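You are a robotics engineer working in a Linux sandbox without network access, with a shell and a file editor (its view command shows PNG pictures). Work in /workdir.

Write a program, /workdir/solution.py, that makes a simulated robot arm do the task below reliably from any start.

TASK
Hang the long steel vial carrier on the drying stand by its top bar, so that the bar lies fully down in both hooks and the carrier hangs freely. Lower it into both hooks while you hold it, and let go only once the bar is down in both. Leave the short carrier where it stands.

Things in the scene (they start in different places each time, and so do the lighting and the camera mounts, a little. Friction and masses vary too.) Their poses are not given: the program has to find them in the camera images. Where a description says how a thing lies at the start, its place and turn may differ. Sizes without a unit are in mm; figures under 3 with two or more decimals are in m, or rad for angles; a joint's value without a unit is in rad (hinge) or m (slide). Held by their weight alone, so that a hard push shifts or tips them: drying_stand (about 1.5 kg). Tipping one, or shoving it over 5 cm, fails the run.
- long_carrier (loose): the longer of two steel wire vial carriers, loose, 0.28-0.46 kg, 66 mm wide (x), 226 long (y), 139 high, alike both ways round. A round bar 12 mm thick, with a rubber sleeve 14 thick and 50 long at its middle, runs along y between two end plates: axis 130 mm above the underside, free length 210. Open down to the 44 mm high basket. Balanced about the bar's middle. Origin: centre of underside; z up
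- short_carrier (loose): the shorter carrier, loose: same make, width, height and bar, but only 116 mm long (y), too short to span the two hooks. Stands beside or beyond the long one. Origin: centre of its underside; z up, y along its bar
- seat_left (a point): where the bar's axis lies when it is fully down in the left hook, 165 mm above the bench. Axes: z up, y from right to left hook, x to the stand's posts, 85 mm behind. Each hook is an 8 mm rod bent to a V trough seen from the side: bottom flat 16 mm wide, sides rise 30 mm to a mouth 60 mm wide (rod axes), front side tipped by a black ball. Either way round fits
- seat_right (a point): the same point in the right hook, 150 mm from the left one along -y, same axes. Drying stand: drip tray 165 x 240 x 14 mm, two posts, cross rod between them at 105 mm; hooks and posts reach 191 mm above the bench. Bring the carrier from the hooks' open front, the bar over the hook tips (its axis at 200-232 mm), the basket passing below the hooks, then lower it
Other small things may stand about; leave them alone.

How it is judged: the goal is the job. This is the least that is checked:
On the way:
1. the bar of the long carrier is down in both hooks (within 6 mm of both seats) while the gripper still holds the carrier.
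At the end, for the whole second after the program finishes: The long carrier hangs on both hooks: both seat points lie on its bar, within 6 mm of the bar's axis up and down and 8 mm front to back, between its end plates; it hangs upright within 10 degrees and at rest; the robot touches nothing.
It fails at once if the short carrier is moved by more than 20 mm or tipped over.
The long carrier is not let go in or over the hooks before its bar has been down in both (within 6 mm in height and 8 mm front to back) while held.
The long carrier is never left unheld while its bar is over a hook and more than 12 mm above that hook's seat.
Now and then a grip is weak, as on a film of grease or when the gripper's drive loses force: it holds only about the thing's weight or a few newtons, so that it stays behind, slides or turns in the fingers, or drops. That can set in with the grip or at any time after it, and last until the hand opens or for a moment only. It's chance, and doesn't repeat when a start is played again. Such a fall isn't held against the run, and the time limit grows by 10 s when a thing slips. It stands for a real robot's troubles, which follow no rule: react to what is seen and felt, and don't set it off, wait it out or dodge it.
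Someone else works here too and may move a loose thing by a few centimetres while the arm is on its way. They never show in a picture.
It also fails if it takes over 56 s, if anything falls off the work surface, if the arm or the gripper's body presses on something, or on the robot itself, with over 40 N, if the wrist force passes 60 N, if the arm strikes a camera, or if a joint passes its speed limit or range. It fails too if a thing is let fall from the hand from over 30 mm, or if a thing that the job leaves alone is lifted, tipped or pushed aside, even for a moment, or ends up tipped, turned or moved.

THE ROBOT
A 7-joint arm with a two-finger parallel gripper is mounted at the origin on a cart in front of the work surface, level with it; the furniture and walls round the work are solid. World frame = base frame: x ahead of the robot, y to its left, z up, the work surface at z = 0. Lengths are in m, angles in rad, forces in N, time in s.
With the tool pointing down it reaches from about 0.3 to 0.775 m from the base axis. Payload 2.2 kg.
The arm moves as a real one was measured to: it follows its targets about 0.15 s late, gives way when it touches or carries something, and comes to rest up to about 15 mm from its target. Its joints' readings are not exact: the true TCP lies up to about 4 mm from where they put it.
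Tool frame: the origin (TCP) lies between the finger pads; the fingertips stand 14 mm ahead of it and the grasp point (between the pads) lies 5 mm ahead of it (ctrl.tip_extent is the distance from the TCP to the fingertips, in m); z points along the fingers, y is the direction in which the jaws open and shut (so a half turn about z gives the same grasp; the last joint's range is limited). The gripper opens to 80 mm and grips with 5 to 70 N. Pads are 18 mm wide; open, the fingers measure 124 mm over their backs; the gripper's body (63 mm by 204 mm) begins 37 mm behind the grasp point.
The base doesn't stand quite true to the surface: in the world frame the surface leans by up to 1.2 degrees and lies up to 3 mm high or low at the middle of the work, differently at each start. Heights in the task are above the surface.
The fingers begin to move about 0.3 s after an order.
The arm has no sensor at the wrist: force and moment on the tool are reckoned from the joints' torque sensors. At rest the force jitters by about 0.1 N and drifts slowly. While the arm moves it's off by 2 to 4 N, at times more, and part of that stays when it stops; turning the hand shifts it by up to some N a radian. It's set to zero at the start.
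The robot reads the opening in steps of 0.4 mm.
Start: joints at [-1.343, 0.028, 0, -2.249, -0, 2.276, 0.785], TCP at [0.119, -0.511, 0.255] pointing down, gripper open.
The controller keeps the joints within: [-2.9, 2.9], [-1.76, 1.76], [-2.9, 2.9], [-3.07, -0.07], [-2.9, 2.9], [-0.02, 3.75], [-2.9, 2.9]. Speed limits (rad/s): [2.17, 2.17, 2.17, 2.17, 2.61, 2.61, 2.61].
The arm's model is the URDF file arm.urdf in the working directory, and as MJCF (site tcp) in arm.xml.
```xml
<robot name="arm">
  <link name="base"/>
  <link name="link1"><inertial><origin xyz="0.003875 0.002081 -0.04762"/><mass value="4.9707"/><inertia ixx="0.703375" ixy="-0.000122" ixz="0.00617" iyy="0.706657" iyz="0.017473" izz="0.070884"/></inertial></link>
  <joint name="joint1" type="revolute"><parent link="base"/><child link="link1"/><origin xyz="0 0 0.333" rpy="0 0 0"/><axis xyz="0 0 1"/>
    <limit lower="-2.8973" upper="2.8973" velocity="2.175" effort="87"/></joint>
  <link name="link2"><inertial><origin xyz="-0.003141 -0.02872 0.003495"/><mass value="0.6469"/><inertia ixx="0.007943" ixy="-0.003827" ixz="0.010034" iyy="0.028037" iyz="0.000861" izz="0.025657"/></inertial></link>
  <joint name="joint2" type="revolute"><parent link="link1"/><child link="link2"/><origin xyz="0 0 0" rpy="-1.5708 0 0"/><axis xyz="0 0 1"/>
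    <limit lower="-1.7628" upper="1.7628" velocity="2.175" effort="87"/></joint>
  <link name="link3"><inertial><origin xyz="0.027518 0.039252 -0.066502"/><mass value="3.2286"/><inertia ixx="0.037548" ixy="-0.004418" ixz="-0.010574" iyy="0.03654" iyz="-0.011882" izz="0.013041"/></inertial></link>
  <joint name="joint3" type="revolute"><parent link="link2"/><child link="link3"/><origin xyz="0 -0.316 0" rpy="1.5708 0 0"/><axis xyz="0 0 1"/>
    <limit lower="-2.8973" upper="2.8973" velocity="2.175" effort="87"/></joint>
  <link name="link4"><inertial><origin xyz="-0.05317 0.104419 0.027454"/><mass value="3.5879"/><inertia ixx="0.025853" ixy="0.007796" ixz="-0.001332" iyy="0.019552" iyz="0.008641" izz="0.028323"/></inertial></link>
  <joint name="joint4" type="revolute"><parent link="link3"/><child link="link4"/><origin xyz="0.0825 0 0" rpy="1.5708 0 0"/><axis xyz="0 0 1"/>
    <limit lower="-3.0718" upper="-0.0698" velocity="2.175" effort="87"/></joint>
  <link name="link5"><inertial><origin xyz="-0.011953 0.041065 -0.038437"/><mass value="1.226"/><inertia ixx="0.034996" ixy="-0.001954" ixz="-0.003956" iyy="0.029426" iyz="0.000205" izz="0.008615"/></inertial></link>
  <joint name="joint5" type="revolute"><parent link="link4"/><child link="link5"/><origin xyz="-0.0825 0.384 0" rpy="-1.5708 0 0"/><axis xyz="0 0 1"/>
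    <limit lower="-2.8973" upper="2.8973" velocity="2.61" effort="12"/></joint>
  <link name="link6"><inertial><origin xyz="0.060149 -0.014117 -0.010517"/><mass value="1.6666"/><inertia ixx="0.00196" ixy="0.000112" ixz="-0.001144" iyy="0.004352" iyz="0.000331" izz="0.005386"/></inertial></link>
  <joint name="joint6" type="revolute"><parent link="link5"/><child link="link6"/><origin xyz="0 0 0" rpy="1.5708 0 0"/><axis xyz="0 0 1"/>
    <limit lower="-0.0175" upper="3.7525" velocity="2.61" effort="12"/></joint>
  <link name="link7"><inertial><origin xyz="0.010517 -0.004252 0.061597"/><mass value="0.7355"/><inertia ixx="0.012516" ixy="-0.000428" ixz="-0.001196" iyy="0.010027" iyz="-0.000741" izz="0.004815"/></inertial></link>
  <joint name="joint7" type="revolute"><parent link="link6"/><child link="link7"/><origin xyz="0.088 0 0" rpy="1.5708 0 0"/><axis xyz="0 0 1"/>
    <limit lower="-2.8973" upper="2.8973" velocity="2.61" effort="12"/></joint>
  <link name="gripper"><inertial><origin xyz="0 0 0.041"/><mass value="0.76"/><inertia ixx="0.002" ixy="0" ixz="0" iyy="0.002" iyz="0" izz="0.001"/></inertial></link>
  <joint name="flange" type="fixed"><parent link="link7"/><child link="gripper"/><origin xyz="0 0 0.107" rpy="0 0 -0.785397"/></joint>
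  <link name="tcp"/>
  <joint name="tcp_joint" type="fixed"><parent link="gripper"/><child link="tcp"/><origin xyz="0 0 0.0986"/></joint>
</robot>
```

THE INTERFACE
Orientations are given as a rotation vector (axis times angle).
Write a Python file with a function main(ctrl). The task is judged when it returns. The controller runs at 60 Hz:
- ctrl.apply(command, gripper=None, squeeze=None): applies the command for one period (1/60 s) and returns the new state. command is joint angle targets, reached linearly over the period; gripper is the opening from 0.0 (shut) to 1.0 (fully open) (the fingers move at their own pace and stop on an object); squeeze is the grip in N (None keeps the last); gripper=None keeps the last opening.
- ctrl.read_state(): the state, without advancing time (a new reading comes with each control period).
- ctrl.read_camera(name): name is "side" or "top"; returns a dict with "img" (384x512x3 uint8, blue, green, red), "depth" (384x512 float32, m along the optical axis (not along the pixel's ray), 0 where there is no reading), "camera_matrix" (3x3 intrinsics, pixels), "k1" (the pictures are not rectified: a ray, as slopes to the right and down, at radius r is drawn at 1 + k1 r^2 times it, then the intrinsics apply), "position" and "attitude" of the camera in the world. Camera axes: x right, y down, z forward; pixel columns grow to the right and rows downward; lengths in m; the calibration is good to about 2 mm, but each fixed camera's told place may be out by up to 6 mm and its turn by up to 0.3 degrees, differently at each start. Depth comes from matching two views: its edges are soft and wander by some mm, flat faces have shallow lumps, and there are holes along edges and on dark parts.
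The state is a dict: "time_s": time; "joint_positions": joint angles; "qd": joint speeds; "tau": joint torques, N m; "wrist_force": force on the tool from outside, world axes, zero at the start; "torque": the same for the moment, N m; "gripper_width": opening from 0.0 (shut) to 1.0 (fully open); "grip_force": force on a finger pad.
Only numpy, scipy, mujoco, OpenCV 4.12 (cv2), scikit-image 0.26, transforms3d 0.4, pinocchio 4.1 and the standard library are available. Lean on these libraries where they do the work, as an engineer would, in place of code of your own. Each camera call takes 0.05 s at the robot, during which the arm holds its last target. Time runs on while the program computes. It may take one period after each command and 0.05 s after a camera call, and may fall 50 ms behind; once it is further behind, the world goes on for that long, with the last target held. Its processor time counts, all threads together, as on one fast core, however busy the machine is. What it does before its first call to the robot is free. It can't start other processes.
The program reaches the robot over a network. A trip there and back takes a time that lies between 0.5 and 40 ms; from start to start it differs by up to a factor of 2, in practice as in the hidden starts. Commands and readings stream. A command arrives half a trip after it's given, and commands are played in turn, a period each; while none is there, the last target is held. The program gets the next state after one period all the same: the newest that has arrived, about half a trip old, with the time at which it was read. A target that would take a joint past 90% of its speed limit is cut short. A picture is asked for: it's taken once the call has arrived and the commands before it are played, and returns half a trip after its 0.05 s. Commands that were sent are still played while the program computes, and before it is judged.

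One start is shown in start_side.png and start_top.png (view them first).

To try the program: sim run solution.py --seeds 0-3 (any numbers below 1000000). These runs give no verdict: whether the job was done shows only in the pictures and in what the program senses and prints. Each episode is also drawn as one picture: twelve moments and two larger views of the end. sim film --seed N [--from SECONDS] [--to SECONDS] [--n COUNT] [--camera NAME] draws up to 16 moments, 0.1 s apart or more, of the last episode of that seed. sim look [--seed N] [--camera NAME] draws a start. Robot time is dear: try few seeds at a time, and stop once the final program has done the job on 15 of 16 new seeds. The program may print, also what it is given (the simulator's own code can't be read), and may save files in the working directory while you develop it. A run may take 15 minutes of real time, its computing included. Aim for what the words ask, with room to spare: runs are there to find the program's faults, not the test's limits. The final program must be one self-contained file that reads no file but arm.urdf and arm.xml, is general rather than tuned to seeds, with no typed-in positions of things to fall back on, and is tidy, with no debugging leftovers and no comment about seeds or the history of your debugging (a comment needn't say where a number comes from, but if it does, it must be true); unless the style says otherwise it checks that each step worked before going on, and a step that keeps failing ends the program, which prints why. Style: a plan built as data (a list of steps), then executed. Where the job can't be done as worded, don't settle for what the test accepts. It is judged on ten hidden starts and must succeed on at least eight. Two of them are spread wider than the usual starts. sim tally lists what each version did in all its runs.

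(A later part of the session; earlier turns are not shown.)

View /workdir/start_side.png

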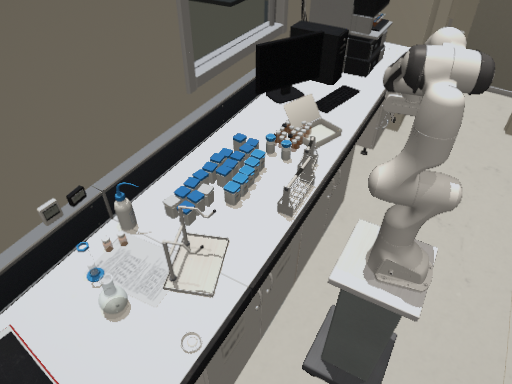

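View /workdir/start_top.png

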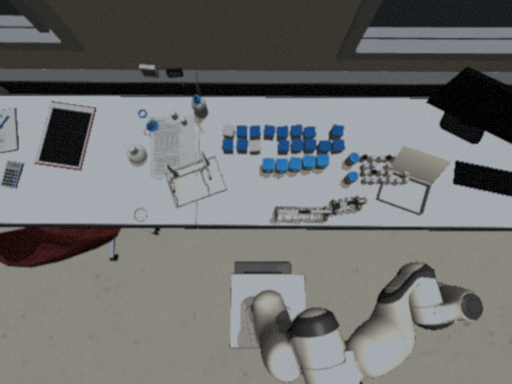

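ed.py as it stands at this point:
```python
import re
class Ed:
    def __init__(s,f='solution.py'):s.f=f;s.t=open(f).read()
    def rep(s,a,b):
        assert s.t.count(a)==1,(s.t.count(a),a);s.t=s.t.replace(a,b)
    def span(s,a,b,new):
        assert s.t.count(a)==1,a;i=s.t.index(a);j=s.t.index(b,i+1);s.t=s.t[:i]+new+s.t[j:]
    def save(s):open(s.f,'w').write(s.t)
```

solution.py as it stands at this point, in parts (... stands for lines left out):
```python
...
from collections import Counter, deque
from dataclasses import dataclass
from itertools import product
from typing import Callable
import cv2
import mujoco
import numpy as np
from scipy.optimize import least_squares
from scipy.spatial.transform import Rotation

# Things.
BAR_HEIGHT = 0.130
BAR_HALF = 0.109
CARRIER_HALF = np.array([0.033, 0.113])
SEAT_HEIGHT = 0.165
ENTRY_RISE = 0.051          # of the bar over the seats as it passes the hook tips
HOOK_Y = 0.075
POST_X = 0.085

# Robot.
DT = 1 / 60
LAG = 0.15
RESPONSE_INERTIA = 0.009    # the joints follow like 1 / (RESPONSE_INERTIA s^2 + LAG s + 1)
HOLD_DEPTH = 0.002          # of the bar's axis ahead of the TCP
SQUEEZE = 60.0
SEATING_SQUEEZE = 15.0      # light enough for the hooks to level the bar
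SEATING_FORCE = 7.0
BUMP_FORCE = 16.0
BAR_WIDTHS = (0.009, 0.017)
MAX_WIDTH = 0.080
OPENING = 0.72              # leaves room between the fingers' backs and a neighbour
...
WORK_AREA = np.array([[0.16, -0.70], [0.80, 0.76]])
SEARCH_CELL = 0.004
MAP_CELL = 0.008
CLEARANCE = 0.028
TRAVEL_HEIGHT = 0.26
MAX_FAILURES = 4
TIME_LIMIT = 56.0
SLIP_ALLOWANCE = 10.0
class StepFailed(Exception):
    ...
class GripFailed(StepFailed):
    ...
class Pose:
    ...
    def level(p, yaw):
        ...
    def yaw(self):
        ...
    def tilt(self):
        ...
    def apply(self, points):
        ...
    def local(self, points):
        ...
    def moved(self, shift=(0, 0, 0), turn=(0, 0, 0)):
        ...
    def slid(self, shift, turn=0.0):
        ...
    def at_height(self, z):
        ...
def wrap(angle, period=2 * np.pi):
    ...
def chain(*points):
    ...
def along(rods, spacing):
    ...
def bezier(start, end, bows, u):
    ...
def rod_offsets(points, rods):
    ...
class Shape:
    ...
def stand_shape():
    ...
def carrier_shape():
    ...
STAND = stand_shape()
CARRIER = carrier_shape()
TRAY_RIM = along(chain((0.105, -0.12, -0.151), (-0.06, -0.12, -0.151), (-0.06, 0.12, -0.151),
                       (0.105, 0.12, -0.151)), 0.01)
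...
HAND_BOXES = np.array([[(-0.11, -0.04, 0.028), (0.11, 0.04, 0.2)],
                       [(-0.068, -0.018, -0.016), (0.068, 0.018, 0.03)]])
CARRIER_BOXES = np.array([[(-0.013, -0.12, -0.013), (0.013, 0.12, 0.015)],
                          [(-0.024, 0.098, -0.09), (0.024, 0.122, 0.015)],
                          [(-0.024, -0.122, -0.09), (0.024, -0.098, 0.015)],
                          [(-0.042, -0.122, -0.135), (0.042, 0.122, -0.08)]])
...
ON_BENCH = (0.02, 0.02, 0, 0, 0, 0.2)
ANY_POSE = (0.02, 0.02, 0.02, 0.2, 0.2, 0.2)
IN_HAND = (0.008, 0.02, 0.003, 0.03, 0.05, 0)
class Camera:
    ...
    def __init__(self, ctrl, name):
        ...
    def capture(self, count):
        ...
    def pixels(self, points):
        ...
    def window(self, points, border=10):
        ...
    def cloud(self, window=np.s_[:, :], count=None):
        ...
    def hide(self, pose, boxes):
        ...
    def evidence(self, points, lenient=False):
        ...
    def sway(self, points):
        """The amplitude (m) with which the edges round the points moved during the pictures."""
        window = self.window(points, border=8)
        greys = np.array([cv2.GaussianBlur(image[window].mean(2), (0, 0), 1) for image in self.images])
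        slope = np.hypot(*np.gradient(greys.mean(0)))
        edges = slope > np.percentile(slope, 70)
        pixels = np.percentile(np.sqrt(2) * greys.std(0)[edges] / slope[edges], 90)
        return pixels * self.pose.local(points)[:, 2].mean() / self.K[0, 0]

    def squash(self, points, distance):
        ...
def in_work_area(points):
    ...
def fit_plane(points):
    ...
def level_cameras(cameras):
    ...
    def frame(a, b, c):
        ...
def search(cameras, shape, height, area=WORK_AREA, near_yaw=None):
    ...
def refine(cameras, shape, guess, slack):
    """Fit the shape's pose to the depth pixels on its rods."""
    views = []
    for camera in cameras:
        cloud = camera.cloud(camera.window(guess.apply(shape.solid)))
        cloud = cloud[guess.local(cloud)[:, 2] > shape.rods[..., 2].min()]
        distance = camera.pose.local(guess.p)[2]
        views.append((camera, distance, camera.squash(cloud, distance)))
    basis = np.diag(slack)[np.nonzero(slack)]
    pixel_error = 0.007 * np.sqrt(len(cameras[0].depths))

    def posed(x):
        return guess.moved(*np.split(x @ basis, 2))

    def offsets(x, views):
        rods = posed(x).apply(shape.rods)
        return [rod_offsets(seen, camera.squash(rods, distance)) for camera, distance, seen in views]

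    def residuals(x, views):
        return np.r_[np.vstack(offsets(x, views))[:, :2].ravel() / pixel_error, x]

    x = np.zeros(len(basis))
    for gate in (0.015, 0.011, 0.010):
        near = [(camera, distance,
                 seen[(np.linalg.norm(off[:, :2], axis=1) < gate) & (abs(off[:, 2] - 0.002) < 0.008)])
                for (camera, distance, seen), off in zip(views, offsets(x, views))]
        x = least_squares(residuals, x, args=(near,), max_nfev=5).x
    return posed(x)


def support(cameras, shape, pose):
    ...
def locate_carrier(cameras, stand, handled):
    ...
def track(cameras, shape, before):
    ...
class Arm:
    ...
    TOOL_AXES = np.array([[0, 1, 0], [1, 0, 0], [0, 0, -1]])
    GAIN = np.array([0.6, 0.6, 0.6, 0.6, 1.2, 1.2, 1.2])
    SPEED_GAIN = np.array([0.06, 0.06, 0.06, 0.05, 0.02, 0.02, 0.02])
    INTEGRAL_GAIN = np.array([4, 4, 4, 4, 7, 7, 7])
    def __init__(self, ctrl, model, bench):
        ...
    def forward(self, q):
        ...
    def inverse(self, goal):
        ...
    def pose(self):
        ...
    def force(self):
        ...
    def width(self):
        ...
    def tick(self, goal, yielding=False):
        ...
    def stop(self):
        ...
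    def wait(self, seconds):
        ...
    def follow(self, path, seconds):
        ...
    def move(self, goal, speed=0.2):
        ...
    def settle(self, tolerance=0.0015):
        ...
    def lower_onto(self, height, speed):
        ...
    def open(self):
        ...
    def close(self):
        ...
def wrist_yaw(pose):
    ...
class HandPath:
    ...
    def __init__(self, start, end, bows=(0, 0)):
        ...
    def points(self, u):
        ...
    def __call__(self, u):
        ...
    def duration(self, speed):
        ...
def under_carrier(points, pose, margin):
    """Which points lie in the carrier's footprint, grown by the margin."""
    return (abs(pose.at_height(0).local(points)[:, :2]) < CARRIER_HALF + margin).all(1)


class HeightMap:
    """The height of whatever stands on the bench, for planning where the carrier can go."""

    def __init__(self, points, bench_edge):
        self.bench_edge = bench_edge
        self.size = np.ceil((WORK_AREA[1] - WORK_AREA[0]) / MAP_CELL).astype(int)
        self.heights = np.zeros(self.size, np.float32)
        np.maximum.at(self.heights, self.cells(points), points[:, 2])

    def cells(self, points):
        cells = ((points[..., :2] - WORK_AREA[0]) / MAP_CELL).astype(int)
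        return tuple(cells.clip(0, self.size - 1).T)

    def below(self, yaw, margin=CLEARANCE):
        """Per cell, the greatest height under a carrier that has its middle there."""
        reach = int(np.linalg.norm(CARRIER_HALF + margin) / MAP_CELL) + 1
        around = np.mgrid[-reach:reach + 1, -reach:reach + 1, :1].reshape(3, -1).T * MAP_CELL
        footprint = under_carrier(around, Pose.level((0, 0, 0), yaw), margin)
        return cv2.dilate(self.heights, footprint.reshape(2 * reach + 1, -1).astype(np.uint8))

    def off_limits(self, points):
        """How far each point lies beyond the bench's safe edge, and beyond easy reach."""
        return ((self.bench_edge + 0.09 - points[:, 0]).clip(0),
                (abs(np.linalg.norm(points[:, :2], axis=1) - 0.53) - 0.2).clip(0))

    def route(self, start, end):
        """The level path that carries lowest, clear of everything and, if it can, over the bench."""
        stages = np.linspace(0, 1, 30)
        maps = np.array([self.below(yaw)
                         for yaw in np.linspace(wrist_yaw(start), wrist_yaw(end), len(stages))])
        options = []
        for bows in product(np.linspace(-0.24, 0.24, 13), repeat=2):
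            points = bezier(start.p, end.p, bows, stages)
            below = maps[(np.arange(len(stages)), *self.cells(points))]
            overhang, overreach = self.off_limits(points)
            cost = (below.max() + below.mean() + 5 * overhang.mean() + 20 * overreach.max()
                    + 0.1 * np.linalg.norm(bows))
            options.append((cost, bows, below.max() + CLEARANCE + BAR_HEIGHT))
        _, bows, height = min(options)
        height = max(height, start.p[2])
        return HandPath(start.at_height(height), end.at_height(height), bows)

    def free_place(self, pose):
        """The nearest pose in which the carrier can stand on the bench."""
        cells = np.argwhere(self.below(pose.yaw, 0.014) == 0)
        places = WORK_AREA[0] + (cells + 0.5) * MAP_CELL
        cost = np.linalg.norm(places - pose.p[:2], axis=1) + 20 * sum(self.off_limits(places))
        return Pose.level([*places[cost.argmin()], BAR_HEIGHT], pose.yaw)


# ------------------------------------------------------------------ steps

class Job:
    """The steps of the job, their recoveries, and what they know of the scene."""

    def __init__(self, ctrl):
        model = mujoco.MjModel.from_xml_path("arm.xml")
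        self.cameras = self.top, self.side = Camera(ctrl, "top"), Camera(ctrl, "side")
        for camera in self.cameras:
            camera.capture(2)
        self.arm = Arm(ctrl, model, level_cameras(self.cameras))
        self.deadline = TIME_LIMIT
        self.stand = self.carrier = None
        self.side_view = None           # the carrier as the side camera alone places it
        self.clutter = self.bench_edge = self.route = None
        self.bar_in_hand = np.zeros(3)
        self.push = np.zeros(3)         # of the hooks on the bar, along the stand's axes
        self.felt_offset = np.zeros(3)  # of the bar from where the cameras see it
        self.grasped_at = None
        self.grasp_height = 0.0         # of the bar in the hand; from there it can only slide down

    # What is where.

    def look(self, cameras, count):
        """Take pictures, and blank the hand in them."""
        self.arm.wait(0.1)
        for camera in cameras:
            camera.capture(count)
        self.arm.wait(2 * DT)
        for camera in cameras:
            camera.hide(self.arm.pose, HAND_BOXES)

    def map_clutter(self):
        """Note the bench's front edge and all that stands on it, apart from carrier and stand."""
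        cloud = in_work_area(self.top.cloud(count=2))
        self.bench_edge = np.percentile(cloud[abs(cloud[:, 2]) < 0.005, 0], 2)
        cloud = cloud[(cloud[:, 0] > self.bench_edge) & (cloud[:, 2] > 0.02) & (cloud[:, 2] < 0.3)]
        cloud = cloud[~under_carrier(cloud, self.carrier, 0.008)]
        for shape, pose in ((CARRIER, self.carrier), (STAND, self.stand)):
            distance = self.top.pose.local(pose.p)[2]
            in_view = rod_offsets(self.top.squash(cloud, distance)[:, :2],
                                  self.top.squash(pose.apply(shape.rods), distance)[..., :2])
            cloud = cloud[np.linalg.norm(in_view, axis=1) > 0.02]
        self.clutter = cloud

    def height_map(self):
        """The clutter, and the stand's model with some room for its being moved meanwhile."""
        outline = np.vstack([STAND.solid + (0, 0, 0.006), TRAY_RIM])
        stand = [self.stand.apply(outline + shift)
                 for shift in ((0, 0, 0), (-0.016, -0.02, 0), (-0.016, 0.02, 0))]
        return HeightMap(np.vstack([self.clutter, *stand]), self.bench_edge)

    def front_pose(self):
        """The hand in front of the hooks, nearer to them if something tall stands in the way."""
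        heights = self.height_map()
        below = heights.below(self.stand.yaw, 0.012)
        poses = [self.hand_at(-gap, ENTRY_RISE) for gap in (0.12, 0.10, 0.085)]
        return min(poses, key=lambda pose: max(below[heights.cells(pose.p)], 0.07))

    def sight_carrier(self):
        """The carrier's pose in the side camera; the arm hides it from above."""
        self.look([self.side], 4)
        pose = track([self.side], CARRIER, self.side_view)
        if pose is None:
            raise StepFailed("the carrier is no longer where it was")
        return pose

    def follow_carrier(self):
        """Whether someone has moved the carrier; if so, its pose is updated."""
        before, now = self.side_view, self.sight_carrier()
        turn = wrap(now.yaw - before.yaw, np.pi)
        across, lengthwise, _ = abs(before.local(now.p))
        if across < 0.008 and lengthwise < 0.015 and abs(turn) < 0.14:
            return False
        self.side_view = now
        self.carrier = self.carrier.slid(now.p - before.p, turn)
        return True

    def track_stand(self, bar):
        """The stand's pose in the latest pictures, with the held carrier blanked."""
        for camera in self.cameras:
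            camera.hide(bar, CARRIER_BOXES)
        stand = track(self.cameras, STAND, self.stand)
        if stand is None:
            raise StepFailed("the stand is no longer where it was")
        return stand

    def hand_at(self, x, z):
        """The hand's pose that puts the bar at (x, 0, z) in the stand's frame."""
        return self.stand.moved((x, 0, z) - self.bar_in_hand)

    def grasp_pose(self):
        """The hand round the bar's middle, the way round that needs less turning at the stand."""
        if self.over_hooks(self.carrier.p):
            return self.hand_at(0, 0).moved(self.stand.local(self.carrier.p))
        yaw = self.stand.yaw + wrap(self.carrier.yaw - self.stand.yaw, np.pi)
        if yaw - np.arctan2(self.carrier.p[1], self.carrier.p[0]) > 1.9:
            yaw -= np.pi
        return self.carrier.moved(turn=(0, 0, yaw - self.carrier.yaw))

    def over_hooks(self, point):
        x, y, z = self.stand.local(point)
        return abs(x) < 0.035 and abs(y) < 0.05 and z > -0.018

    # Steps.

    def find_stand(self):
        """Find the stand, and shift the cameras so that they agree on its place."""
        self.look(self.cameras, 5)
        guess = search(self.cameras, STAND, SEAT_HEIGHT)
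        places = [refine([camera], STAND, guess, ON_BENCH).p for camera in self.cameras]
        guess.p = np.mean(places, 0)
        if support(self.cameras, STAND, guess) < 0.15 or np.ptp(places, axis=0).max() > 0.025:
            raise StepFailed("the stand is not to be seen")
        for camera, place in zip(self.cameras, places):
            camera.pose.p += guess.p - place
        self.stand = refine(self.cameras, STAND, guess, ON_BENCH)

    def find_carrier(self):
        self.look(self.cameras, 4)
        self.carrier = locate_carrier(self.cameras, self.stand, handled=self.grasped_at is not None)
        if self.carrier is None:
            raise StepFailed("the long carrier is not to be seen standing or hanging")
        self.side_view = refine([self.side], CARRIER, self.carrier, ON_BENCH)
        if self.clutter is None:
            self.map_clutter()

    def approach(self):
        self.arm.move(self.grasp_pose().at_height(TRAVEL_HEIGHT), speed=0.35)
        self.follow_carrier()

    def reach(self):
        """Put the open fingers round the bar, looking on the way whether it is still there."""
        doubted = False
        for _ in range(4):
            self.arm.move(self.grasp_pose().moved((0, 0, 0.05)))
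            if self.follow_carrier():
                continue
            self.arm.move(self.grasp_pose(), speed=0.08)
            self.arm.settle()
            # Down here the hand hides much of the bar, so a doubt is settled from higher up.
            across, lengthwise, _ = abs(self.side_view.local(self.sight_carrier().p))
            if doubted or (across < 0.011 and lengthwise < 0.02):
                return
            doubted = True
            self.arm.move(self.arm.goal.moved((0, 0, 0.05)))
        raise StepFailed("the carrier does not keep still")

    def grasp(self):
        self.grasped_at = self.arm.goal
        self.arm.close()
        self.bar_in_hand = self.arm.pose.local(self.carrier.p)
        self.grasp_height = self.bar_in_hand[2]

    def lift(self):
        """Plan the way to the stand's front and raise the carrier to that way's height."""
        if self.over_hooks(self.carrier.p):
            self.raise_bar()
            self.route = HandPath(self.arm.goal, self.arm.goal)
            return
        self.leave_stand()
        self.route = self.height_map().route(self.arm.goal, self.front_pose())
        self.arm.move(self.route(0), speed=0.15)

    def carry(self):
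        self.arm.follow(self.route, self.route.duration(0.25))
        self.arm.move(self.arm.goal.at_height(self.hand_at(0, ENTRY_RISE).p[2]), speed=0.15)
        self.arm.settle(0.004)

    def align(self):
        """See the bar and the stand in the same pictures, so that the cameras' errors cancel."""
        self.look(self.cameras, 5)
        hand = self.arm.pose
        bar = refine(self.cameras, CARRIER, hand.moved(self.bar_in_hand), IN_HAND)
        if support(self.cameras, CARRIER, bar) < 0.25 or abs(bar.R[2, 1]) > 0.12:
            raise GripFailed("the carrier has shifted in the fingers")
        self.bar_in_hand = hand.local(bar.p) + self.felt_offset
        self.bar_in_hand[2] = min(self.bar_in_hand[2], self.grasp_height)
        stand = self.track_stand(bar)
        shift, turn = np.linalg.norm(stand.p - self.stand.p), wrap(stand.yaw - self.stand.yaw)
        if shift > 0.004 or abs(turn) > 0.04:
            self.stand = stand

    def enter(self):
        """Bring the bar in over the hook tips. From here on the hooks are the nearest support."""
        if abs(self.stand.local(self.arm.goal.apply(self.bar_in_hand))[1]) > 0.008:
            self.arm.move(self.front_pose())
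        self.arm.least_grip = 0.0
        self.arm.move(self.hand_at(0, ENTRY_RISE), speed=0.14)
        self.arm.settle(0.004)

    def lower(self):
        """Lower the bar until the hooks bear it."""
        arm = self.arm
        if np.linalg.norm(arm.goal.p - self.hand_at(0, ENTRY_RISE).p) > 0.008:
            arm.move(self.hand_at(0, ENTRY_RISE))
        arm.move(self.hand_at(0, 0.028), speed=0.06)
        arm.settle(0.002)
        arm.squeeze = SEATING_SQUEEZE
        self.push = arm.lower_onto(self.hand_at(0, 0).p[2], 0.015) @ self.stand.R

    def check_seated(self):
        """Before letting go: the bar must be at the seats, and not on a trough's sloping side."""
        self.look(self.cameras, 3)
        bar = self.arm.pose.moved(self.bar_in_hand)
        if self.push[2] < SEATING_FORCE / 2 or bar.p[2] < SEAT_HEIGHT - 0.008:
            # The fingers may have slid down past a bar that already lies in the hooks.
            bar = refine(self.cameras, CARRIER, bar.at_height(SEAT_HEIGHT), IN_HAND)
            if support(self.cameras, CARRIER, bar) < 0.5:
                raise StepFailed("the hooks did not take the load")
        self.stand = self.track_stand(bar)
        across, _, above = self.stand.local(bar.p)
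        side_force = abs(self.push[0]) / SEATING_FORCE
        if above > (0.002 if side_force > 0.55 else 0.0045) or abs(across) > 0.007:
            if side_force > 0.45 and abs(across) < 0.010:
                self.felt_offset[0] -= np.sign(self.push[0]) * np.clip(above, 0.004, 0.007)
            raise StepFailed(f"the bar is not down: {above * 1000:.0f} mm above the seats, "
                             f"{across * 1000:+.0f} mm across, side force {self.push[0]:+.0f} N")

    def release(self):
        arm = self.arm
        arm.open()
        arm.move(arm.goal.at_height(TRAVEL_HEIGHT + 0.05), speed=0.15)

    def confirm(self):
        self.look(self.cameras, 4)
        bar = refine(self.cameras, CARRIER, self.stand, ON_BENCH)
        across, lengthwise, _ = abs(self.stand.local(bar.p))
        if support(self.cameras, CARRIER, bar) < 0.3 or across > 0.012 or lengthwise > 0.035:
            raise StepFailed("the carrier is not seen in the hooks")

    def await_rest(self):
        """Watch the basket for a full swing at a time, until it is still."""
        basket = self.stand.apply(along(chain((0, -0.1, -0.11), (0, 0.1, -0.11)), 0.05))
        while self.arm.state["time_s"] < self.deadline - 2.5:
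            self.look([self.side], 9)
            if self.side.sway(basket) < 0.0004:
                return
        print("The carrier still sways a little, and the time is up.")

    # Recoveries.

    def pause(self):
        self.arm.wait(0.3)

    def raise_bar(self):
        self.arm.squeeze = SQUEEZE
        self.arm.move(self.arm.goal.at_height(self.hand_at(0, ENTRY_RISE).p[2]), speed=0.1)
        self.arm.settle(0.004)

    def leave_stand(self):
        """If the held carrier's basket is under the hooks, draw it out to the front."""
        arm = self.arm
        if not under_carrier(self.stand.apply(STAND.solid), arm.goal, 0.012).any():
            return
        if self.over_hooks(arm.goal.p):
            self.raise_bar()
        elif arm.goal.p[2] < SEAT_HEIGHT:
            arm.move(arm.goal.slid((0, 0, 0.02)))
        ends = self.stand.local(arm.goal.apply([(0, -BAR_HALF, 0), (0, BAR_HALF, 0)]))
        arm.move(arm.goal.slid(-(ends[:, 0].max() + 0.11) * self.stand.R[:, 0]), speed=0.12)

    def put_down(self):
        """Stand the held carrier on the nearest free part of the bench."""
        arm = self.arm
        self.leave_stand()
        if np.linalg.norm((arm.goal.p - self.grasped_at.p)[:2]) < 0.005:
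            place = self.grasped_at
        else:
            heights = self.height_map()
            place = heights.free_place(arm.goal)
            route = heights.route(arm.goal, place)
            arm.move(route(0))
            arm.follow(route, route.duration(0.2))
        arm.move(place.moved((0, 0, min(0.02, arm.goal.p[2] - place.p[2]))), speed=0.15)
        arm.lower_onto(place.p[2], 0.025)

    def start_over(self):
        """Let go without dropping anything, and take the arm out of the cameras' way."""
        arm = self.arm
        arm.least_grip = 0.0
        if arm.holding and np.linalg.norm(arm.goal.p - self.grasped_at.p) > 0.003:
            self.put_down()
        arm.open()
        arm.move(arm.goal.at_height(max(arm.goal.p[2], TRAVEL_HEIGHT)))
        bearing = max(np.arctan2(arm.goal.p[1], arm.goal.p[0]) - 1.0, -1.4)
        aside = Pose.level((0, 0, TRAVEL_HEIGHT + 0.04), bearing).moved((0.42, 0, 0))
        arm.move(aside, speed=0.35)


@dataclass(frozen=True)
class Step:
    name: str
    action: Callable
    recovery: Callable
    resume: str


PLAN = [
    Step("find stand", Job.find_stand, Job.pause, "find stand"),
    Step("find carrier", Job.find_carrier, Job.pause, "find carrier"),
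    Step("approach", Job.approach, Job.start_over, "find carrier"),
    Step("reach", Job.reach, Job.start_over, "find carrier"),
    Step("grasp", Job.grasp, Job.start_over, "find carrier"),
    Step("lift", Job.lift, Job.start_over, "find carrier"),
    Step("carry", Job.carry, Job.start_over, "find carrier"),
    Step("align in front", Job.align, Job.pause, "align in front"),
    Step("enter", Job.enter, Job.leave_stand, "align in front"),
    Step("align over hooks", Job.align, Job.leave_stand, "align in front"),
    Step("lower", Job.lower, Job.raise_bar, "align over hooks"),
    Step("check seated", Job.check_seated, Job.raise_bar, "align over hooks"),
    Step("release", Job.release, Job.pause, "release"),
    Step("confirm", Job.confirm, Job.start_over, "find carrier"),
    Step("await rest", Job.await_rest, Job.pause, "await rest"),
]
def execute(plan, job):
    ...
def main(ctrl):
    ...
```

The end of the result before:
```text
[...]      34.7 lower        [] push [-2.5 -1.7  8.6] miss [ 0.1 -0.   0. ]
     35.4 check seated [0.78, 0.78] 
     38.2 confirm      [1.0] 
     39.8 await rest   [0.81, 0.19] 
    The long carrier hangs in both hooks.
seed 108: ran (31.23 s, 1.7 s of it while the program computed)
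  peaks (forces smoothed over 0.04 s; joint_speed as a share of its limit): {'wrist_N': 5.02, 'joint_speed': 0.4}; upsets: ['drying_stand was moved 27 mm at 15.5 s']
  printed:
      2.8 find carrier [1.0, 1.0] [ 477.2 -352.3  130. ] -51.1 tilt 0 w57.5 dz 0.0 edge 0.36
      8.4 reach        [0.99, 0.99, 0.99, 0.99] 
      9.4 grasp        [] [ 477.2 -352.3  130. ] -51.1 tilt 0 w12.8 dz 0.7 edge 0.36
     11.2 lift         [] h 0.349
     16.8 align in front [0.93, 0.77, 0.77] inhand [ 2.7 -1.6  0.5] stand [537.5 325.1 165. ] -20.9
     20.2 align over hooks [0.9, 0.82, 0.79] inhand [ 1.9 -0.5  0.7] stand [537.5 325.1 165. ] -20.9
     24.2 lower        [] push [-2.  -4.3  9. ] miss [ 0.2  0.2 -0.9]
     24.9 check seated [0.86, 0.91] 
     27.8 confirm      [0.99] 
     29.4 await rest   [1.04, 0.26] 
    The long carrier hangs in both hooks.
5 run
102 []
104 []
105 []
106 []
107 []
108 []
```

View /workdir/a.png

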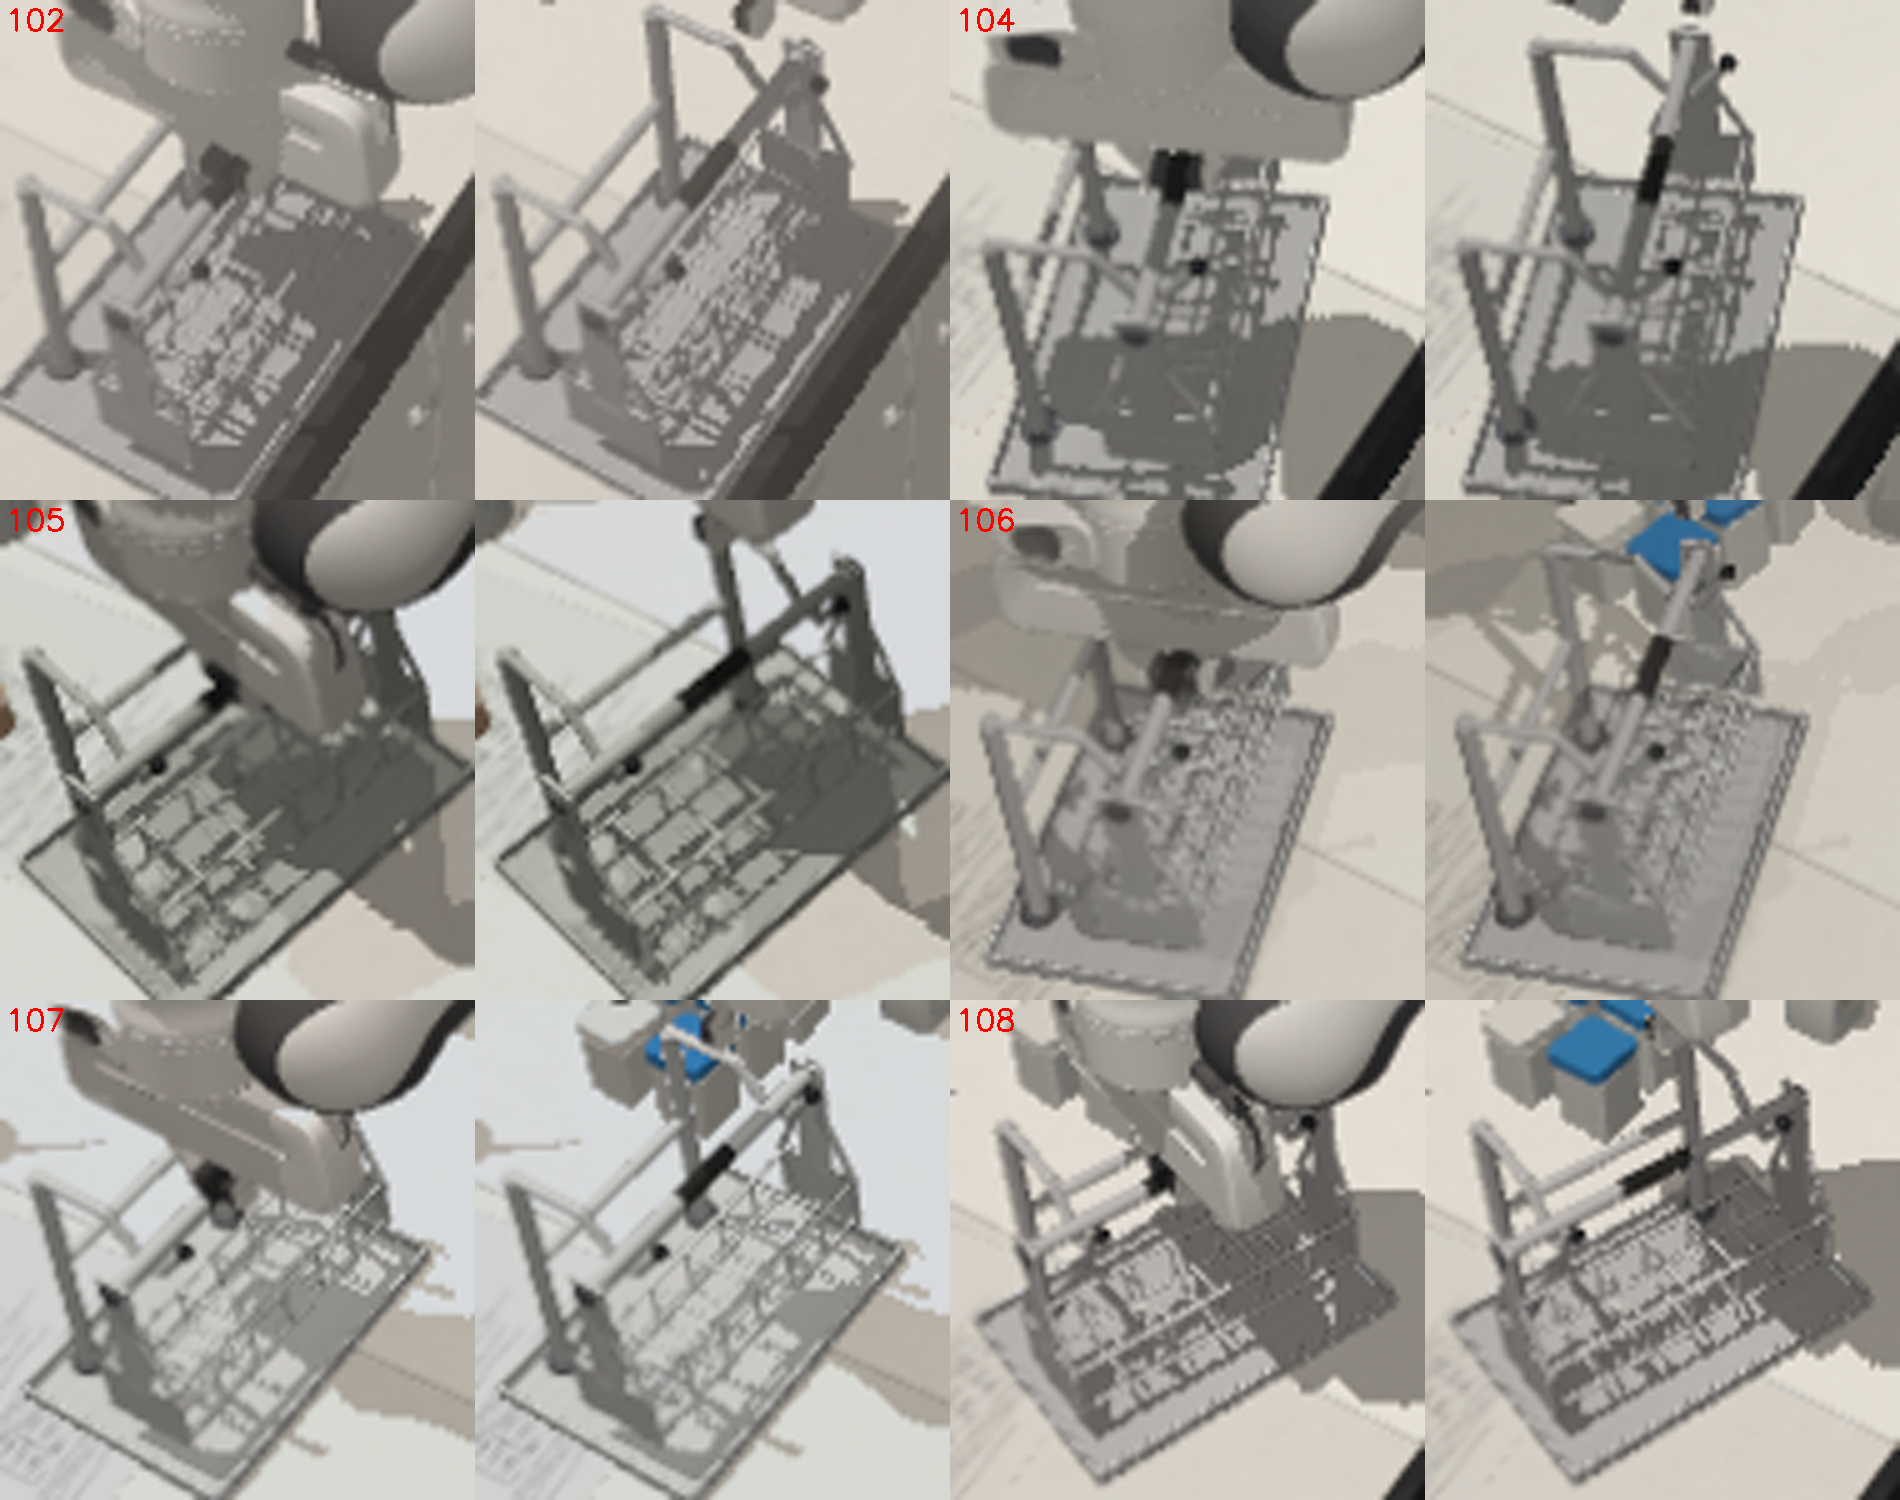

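```bash
cd /workdir; python3 - <<'E'
from ed import Ed
e=Ed()
e.span("    def enter(self)","        arm.move(self.hand_at(0, 0.028)",'''    def advance(self, x):
        """Bring the bar to x at the entry height, lining it up in front first if need be."""
        if abs(self.bar_at_stand()[1]) > 0.010:
            self.arm.move(self.front_pose())
        self.arm.move(self.hand_at(x, ENTRY_RISE), speed=0.14)
        self.arm.settle(0.005)

    def near_tips(self):
        """Stop just before the end plates come level with the hook tips."""
        self.advance(-0.058)

    def enter(self):
        """Pass over the tips. From here on a weak grip goes on: the hooks are the nearest rest."""
        self.arm.least_grip = 0.0
        self.advance(0)

    def centre(self):
        """Follow a stand that was moved during the entry."""
        across, lengthwise, _ = abs(self.bar_at_stand())
        if lengthwise > 0.03:
            raise StepFailed("the hooks are not both between the end plates")
        if max(across, lengthwise) > 0.007:
            self.arm.move(self.hand_at(0, ENTRY_RISE))

    def lower(self):
        """Lower the bar until the hooks bear it."""
        arm = self.arm
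''')
e.rep("    def grasp_pose",'''    def bar_at_stand(self):
        """Where the hand's goal puts the bar, in the stand's frame."""
        return self.stand.local(self.arm.goal.apply(self.bar_in_hand))

    def grasp_pose''')
e.rep('''    Step("enter"''','''    Step("near tips", Job.near_tips, Job.leave_stand, "align in front"),
    Step("align at tips", Job.align, Job.leave_stand, "align in front"),
    Step("enter"''')
e.rep('''    Step("lower"''','''    Step("centre", Job.centre, Job.leave_stand, "align in front"),
    Step("lower"''')
e.rep("(0, 0), 1) for image in self.images])","(0, 0), 1)\n                          for image in self.images])")
e.rep("distance)) for camera, distance, seen in views]","distance))\n                for camera, distance, seen in views]")
e.span("        near = [(camera, distance,\n","        x = least_squares",'''        near = []
        for (camera, distance, seen), off in zip(views, offsets(x, views)):
            on_rod = (np.linalg.norm(off[:, :2], axis=1) < gate) & (abs(off[:, 2] - 0.002) < 0.008)
            near.append((camera, distance, seen[on_rod]))
''')
e.rep("The level path that carries lowest, clear of everything and, if it can, over the bench.","A low, level path that is clear of everything and, if it can be, over the bench.")
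e.rep('''            raise StepFailed(f"the bar is not down: {above * 1000:.0f} mm above the seats, "
                             f"{across * 1000:+.0f} mm across, side force {self.push[0]:+.0f} N")
''','''            raise StepFailed(f"the bar is not down ({reading})")
        print(f"The bar is down in the hooks ({reading}).")
''')
e.rep("        side_force = abs(",'''        reading = (f"{above * 1000:+.0f} mm high, {across * 1000:+.0f} mm across, "
                   f"load {self.push[2]:.0f} N, side force {self.push[0]:+.0f} N")
        side_force = abs(''')
e.save()
E
sim run solution.py --seeds 200-207 | tee fin1.txt
```

```text
seed 200: ran (27.56 s, 1.39 s of it while the program computed)
  peaks (forces smoothed over 0.04 s; joint_speed as a share of its limit): {'wrist_N': 5.92, 'joint_speed': 0.55}
  printed:
    The bar is down in the hooks (-2 mm high, +1 mm across, load 9 N, side force -2 N).
    The long carrier hangs in both hooks.
seed 201: ran (29.52 s, 1.28 s of it while the program computed)
  peaks (forces smoothed over 0.04 s; joint_speed as a share of its limit): {'wrist_N': 8.0, 'joint_speed': 0.48}
  printed:
    The bar is down in the hooks (-2 mm high, +1 mm across, load 9 N, side force -2 N).
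    The long carrier hangs in both hooks.
seed 202: ran (32.06 s, 1.44 s of it while the program computed)
  peaks (forces smoothed over 0.04 s; joint_speed as a share of its limit): {'wrist_N': 7.1, 'joint_speed': 0.48}
  printed:
    The bar is down in the hooks (-3 mm high, +1 mm across, load 9 N, side force -3 N).
    The long carrier hangs in both hooks.
seed 203: ran (29.08 s, 1.54 s of it while the program computed)
  peaks (forces smoothed over 0.04 s; joint_speed as a share of its limit): {'wrist_N': 8.19, 'joint_speed': 0.38}; upsets: ['drying_stand was moved 23 mm at 21.0 s']
  printed:
    The bar is down in the hooks (-2 mm high, +4 mm across, load 10 N, side force -5 N).
    The long carrier hangs in both hooks.
seed 204: ran (28.91 s, 1.46 s of it while the program computed)
  peaks (forces smoothed over 0.04 s; joint_speed as a share of its limit): {'wrist_N': 6.69, 'joint_speed': 0.48}
  printed:
    The bar is down in the hooks (-2 mm high, +1 mm across, load 9 N, side force -2 N).
    The long carrier hangs in both hooks.
seed 205: ran (30.37 s, 1.27 s of it while the program computed)
  peaks (forces smoothed over 0.04 s; joint_speed as a share of its limit): {'wrist_N': 7.13, 'joint_speed': 0.46}; upsets: ['drying_stand was moved 21 mm at 16.3 s']
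  printed:
    The bar is down in the hooks (+2 mm high, +1 mm across, load 9 N, side force -3 N).
    The long carrier hangs in both hooks.
seed 206: ran (34.52 s, 1.6 s of it while the program computed)
  peaks (forces smoothed over 0.04 s; joint_speed as a share of its limit): {'wrist_N': 7.67, 'joint_speed': 0.46}; upsets: ['drying_stand was moved 22 mm at 19.9 s']
  printed:
    check seated: the bar is not down (+5 mm high, +10 mm across, load 7 N, side force -6 N)
    The bar is down in the hooks (+0 mm high, +1 mm across, load 9 N, side force +2 N).
    The long carrier hangs in both hooks.
seed 207: ran (29.31 s, 1.35 s of it while the program computed)
  peaks (forces smoothed over 0.04 s; joint_speed as a share of its limit): {'wrist_N': 5.44, 'joint_speed': 0.39}; upsets: ['drying_stand was moved 16 mm at 14.9 s']
  printed:
    The bar is down in the hooks (-2 mm high, -1 mm across, load 9 N, side force -1 N).
    The long carrier hangs in both hooks.
seed 200 drawn, picture: /workdir/pics/film_55_200.png
seed 201 drawn, picture: /workdir/pics/film_55_201.png
seed 202 drawn, picture: /workdir/pics/film_55_202.png
seed 203 drawn, picture: /workdir/pics/film_55_203.png
seed 204 drawn, picture: /workdir/pics/film_55_204.png
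seed 205 drawn, picture: /workdir/pics/film_55_205.png
seed 206 drawn, picture: /workdir/pics/film_55_206.png
seed 207 drawn, picture: /workdir/pics/film_55_207.png
8 run
```

```bash
cd /workdir; sim film --seed 203 --from 19.8 --to 24.2 --n 9 --camera side;  sim film --seed 206 --from 19 --to 23.8 --n 9 --camera side; python3 -c "
import cv2,glob,numpy as np
R=[]
for s in(203,206):
    a=cv2.imread(glob.glob(f'pics/part_*_{s}.png')[0]);t=[cv2.resize(a[300*(i//3)+110:300*(i//3)+250,400*(i%3)+100:400*(i%3)+230],None,fx=3,fy=3,interpolation=2) for i in range(9)];t.append(t[0]*0);R+=[np.hstack(t[:5]),np.hstack(t[5:])]
cv2.imwrite('a.png',np.vstack(R))"
```

View /workdir/a.png

```text
picture: /workdir/pics/part_2_203.png
picture: /workdir/pics/part_3_206.png
```

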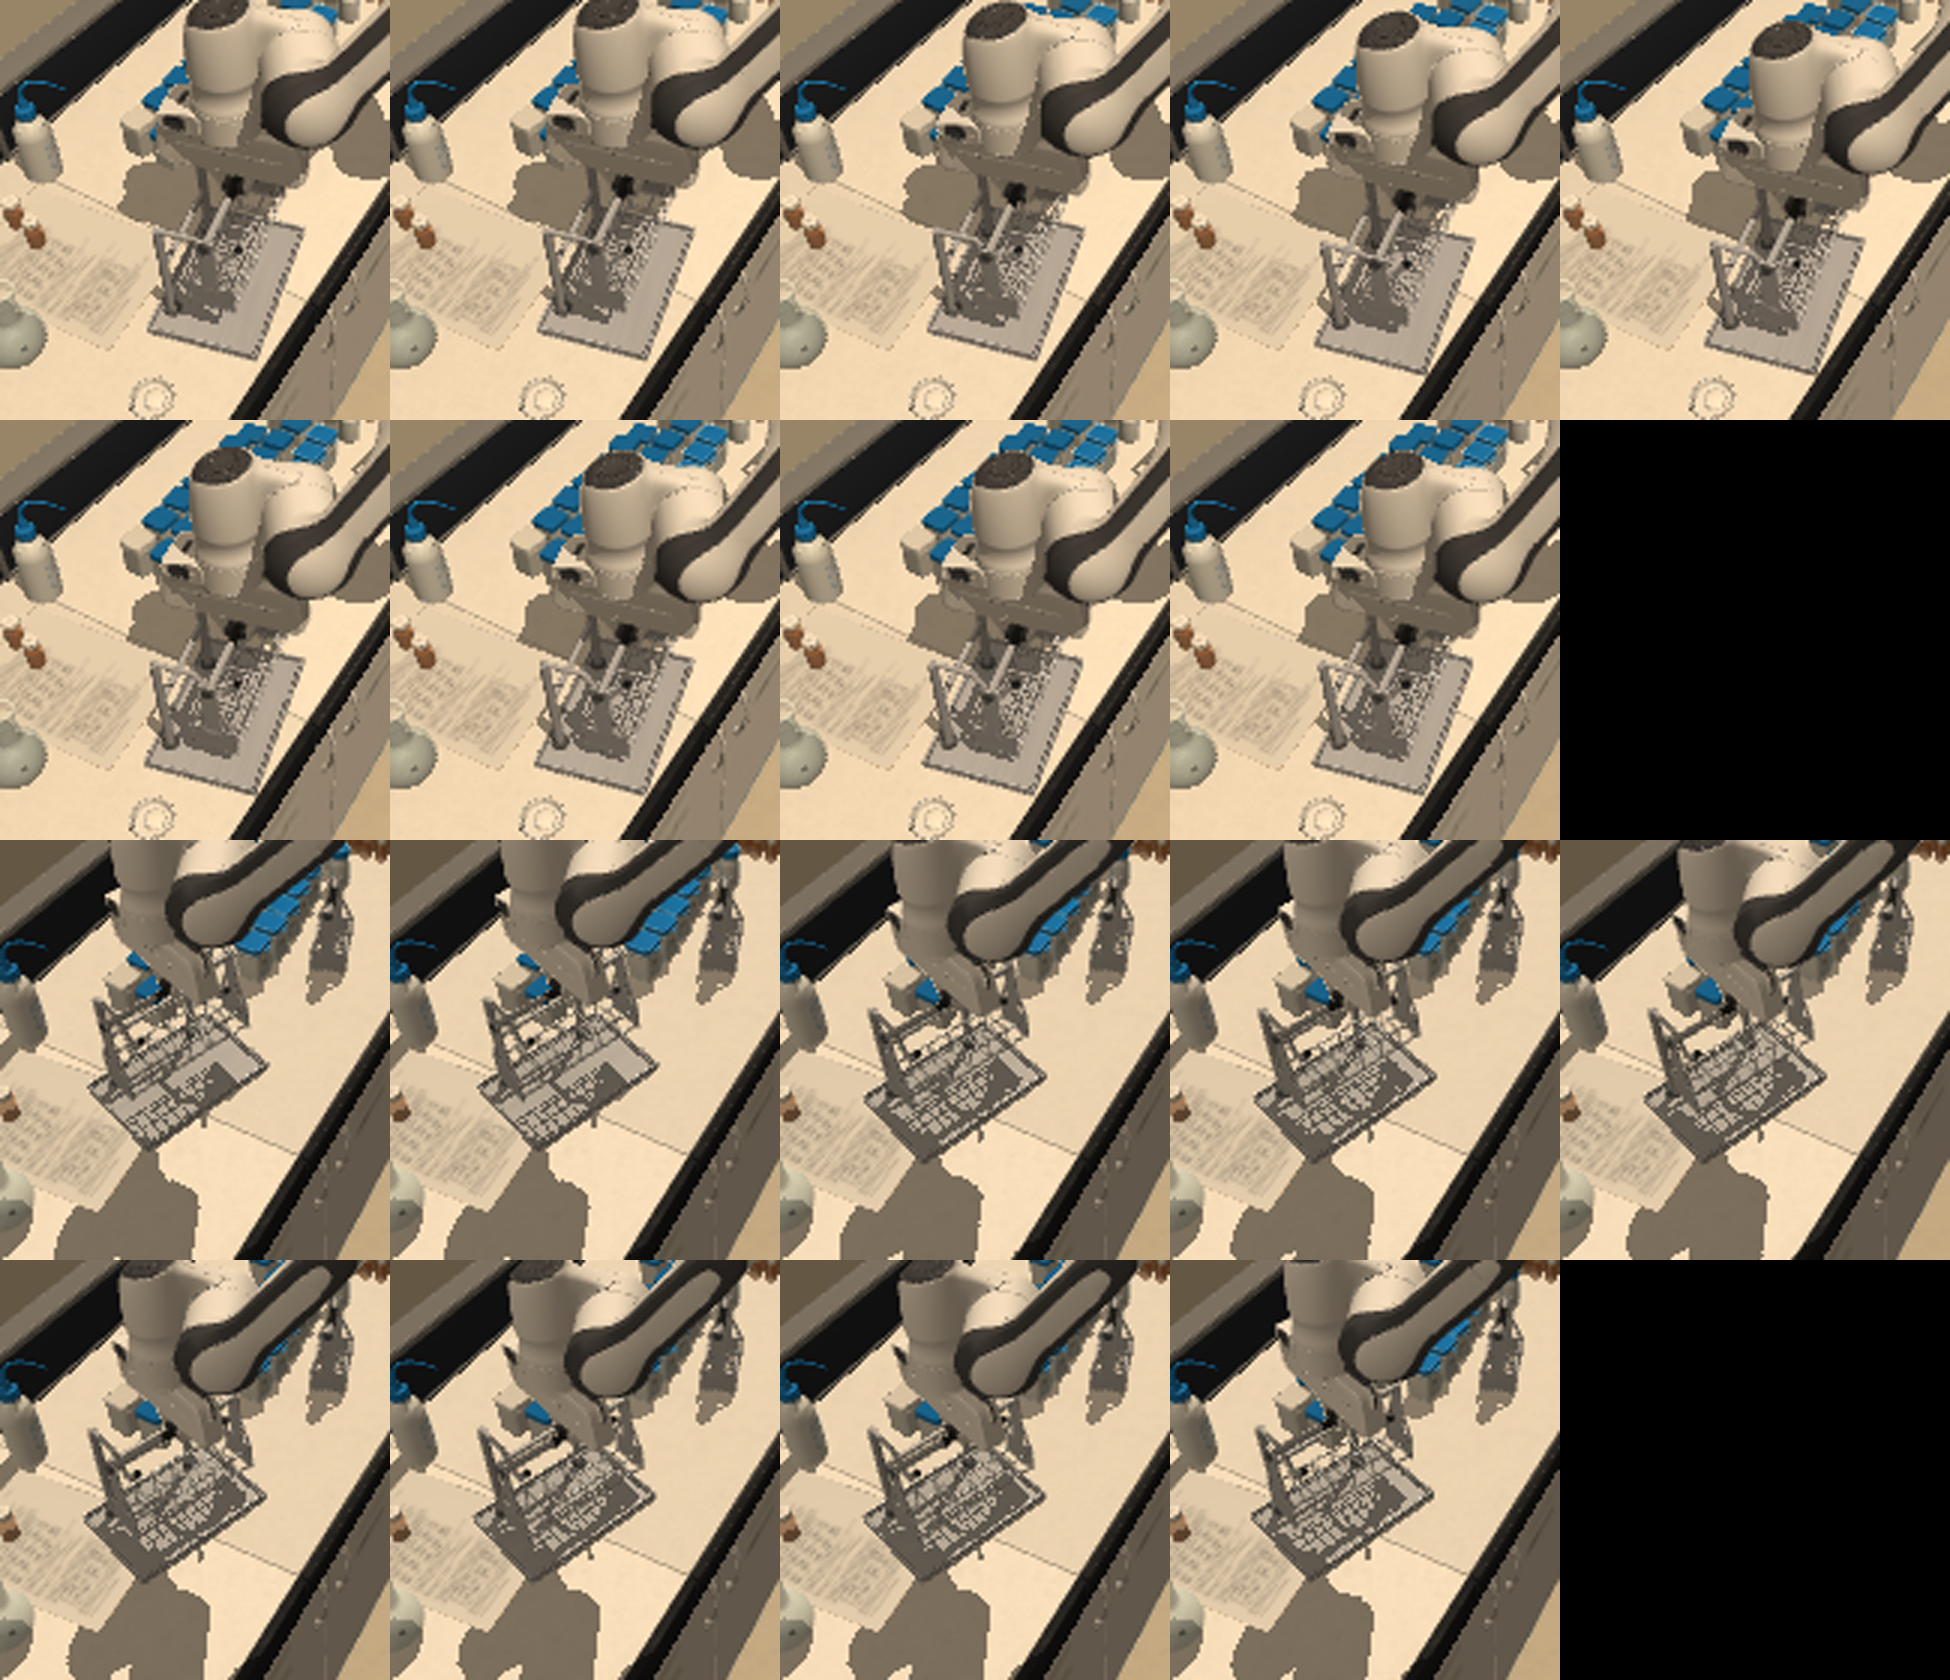

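```bash
cd /workdir; python3 - <<'E'
from ed import Ed
e=Ed()
e.rep("HOOK_Y = 0.075\n","MOUTH_RISE = 0.028          # of the bar over the seats as it enters the hooks' mouths\nHOOK_Y = 0.075\n")
e.span("    def centre(self)","        arm.squeeze = SEATING_SQUEEZE",'''    def centre(self):
        """Look again over the hooks, and follow the stand if it has been moved."""
        self.align()
        across, lengthwise, above = abs(self.bar_at_stand())
        if lengthwise > 0.03:
            raise StepFailed("the hooks are not both between the end plates")
        if max(across, lengthwise) > 0.007:
            self.arm.move(self.hand_at(0, above))

    def dip(self):
        self.arm.move(self.hand_at(0, MOUTH_RISE), speed=0.06)
        self.arm.settle(0.002)

    def lower(self):
        """Lower the bar from the middle of the mouths until the hooks bear it."""
        arm = self.arm
        self.dip()
''')
e.span('    Step("align over hooks"','    Step("release"','''    Step("centre over hooks", Job.centre, Job.leave_stand, "align in front"),
    Step("dip", Job.dip, Job.raise_bar, "centre over hooks"),
    Step("centre in mouths", Job.centre, Job.leave_stand, "align in front"),
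    Step("lower", Job.lower, Job.raise_bar, "centre over hooks"),
    Step("check seated", Job.check_seated, Job.raise_bar, "centre over hooks"),
''')
e.rep('''        if self.over_hooks(arm.goal.p):
            self.raise_bar()
        elif arm.goal.p[2] < SEAT_HEIGHT:
            arm.move(arm.goal.slid((0, 0, 0.02)))
''','''        if arm.goal.p[2] < SEAT_HEIGHT - 0.018:
            arm.move(arm.goal.slid((0, 0, 0.02)))
        elif arm.goal.p[2] < SEAT_HEIGHT + ENTRY_RISE:
            self.raise_bar()
''')
e.rep("        across, _, above = self.stand.local(bar.p)\n",'''        across, lengthwise, above = self.stand.local(bar.p)
        if abs(lengthwise) > 0.016:
            raise StepFailed("an end plate is too near a hook for the carrier to hang freely")
''')
e.save()
E
sim run solution.py --seeds 203 | grep -v drawn; sim run solution.py --seeds 300-307 | tee fin1.txt | grep -v drawn
```

```text
seed 203: ran (30.96 s, 1.64 s of it while the program computed)
  peaks (forces smoothed over 0.04 s; joint_speed as a share of its limit): {'wrist_N': 5.78, 'joint_speed': 0.38}; upsets: ['drying_stand was moved 23 mm at 20.8 s']
  printed:
    The bar is down in the hooks (-2 mm high, +0 mm across, load 10 N, side force -2 N).
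    The long carrier hangs in both hooks.
1 run
seed 300: ran (32.72 s, 1.52 s of it while the program computed)
  peaks (forces smoothed over 0.04 s; joint_speed as a share of its limit): {'wrist_N': 5.87, 'joint_speed': 0.46}; upsets: ['drying_stand was moved 15 mm at 17.6 s']
  printed:
    The bar is down in the hooks (+0 mm high, +0 mm across, load 9 N, side force -1 N).
    The long carrier hangs in both hooks.
seed 301: ran (47.1 s, 1.83 s of it while the program computed)
  peaks (forces smoothed over 0.04 s; joint_speed as a share of its limit): {'wrist_N': 5.62, 'joint_speed': 0.52}; upsets: ['drying_stand was moved 23 mm at 30.4 s']
  printed:
    lift: the grip has gone weak
    find carrier: the bar slipped out of the fingers
    The bar is down in the hooks (-0 mm high, +0 mm across, load 9 N, side force -2 N).
    The long carrier hangs in both hooks.
seed 302: ran (32.83 s, 1.68 s of it while the program computed)
  peaks (forces smoothed over 0.04 s; joint_speed as a share of its limit): {'wrist_N': 5.02, 'joint_speed': 0.4}; upsets: ['drying_stand was moved 35 mm at 12.1 s']
  printed:
    The bar is down in the hooks (-1 mm high, +1 mm across, load 9 N, side force -3 N).
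    The long carrier hangs in both hooks.
seed 303: ran (31.79 s, 1.72 s of it while the program computed)
  peaks (forces smoothed over 0.04 s; joint_speed as a share of its limit): {'wrist_N': 5.36, 'joint_speed': 0.35}
  printed:
    The bar is down in the hooks (-1 mm high, +1 mm across, load 10 N, side force -3 N).
    The long carrier hangs in both hooks.
seed 304: ran (28.81 s, 1.59 s of it while the program computed)
  peaks (forces smoothed over 0.04 s; joint_speed as a share of its limit): {'wrist_N': 5.6, 'joint_speed': 0.4}
  printed:
    The bar is down in the hooks (+0 mm high, +0 mm across, load 8 N, side force -2 N).
    The long carrier hangs in both hooks.
seed 305: ran (29.77 s, 1.52 s of it while the program computed)
  peaks (forces smoothed over 0.04 s; joint_speed as a share of its limit): {'wrist_N': 6.88, 'joint_speed': 0.41}; upsets: ['drying_stand was moved 32 mm at 13.6 s']
  printed:
    The bar is down in the hooks (+0 mm high, +1 mm across, load 10 N, side force -1 N).
    The long carrier hangs in both hooks.
seed 306: ran (36.9 s, 1.97 s of it while the program computed)
  peaks (forces smoothed over 0.04 s; joint_speed as a share of its limit): {'wrist_N': 8.66, 'joint_speed': 0.34}; upsets: ['drying_stand was moved 31 mm at 13.7 s']
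  printed:
    check seated: the bar is not down (+5 mm high, +2 mm across, load 9 N, side force -3 N)
    The bar is down in the hooks (+2 mm high, +1 mm across, load 9 N, side force -2 N).
    The long carrier hangs in both hooks.
seed 307: ran (34.18 s, 1.52 s of it while the program computed)
  peaks (forces smoothed over 0.04 s; joint_speed as a share of its limit): {'wrist_N': 5.9, 'joint_speed': 0.53}
  printed:
    The bar is down in the hooks (-3 mm high, +1 mm across, load 9 N, side force -3 N).
    The long carrier hangs in both hooks.
8 run
```

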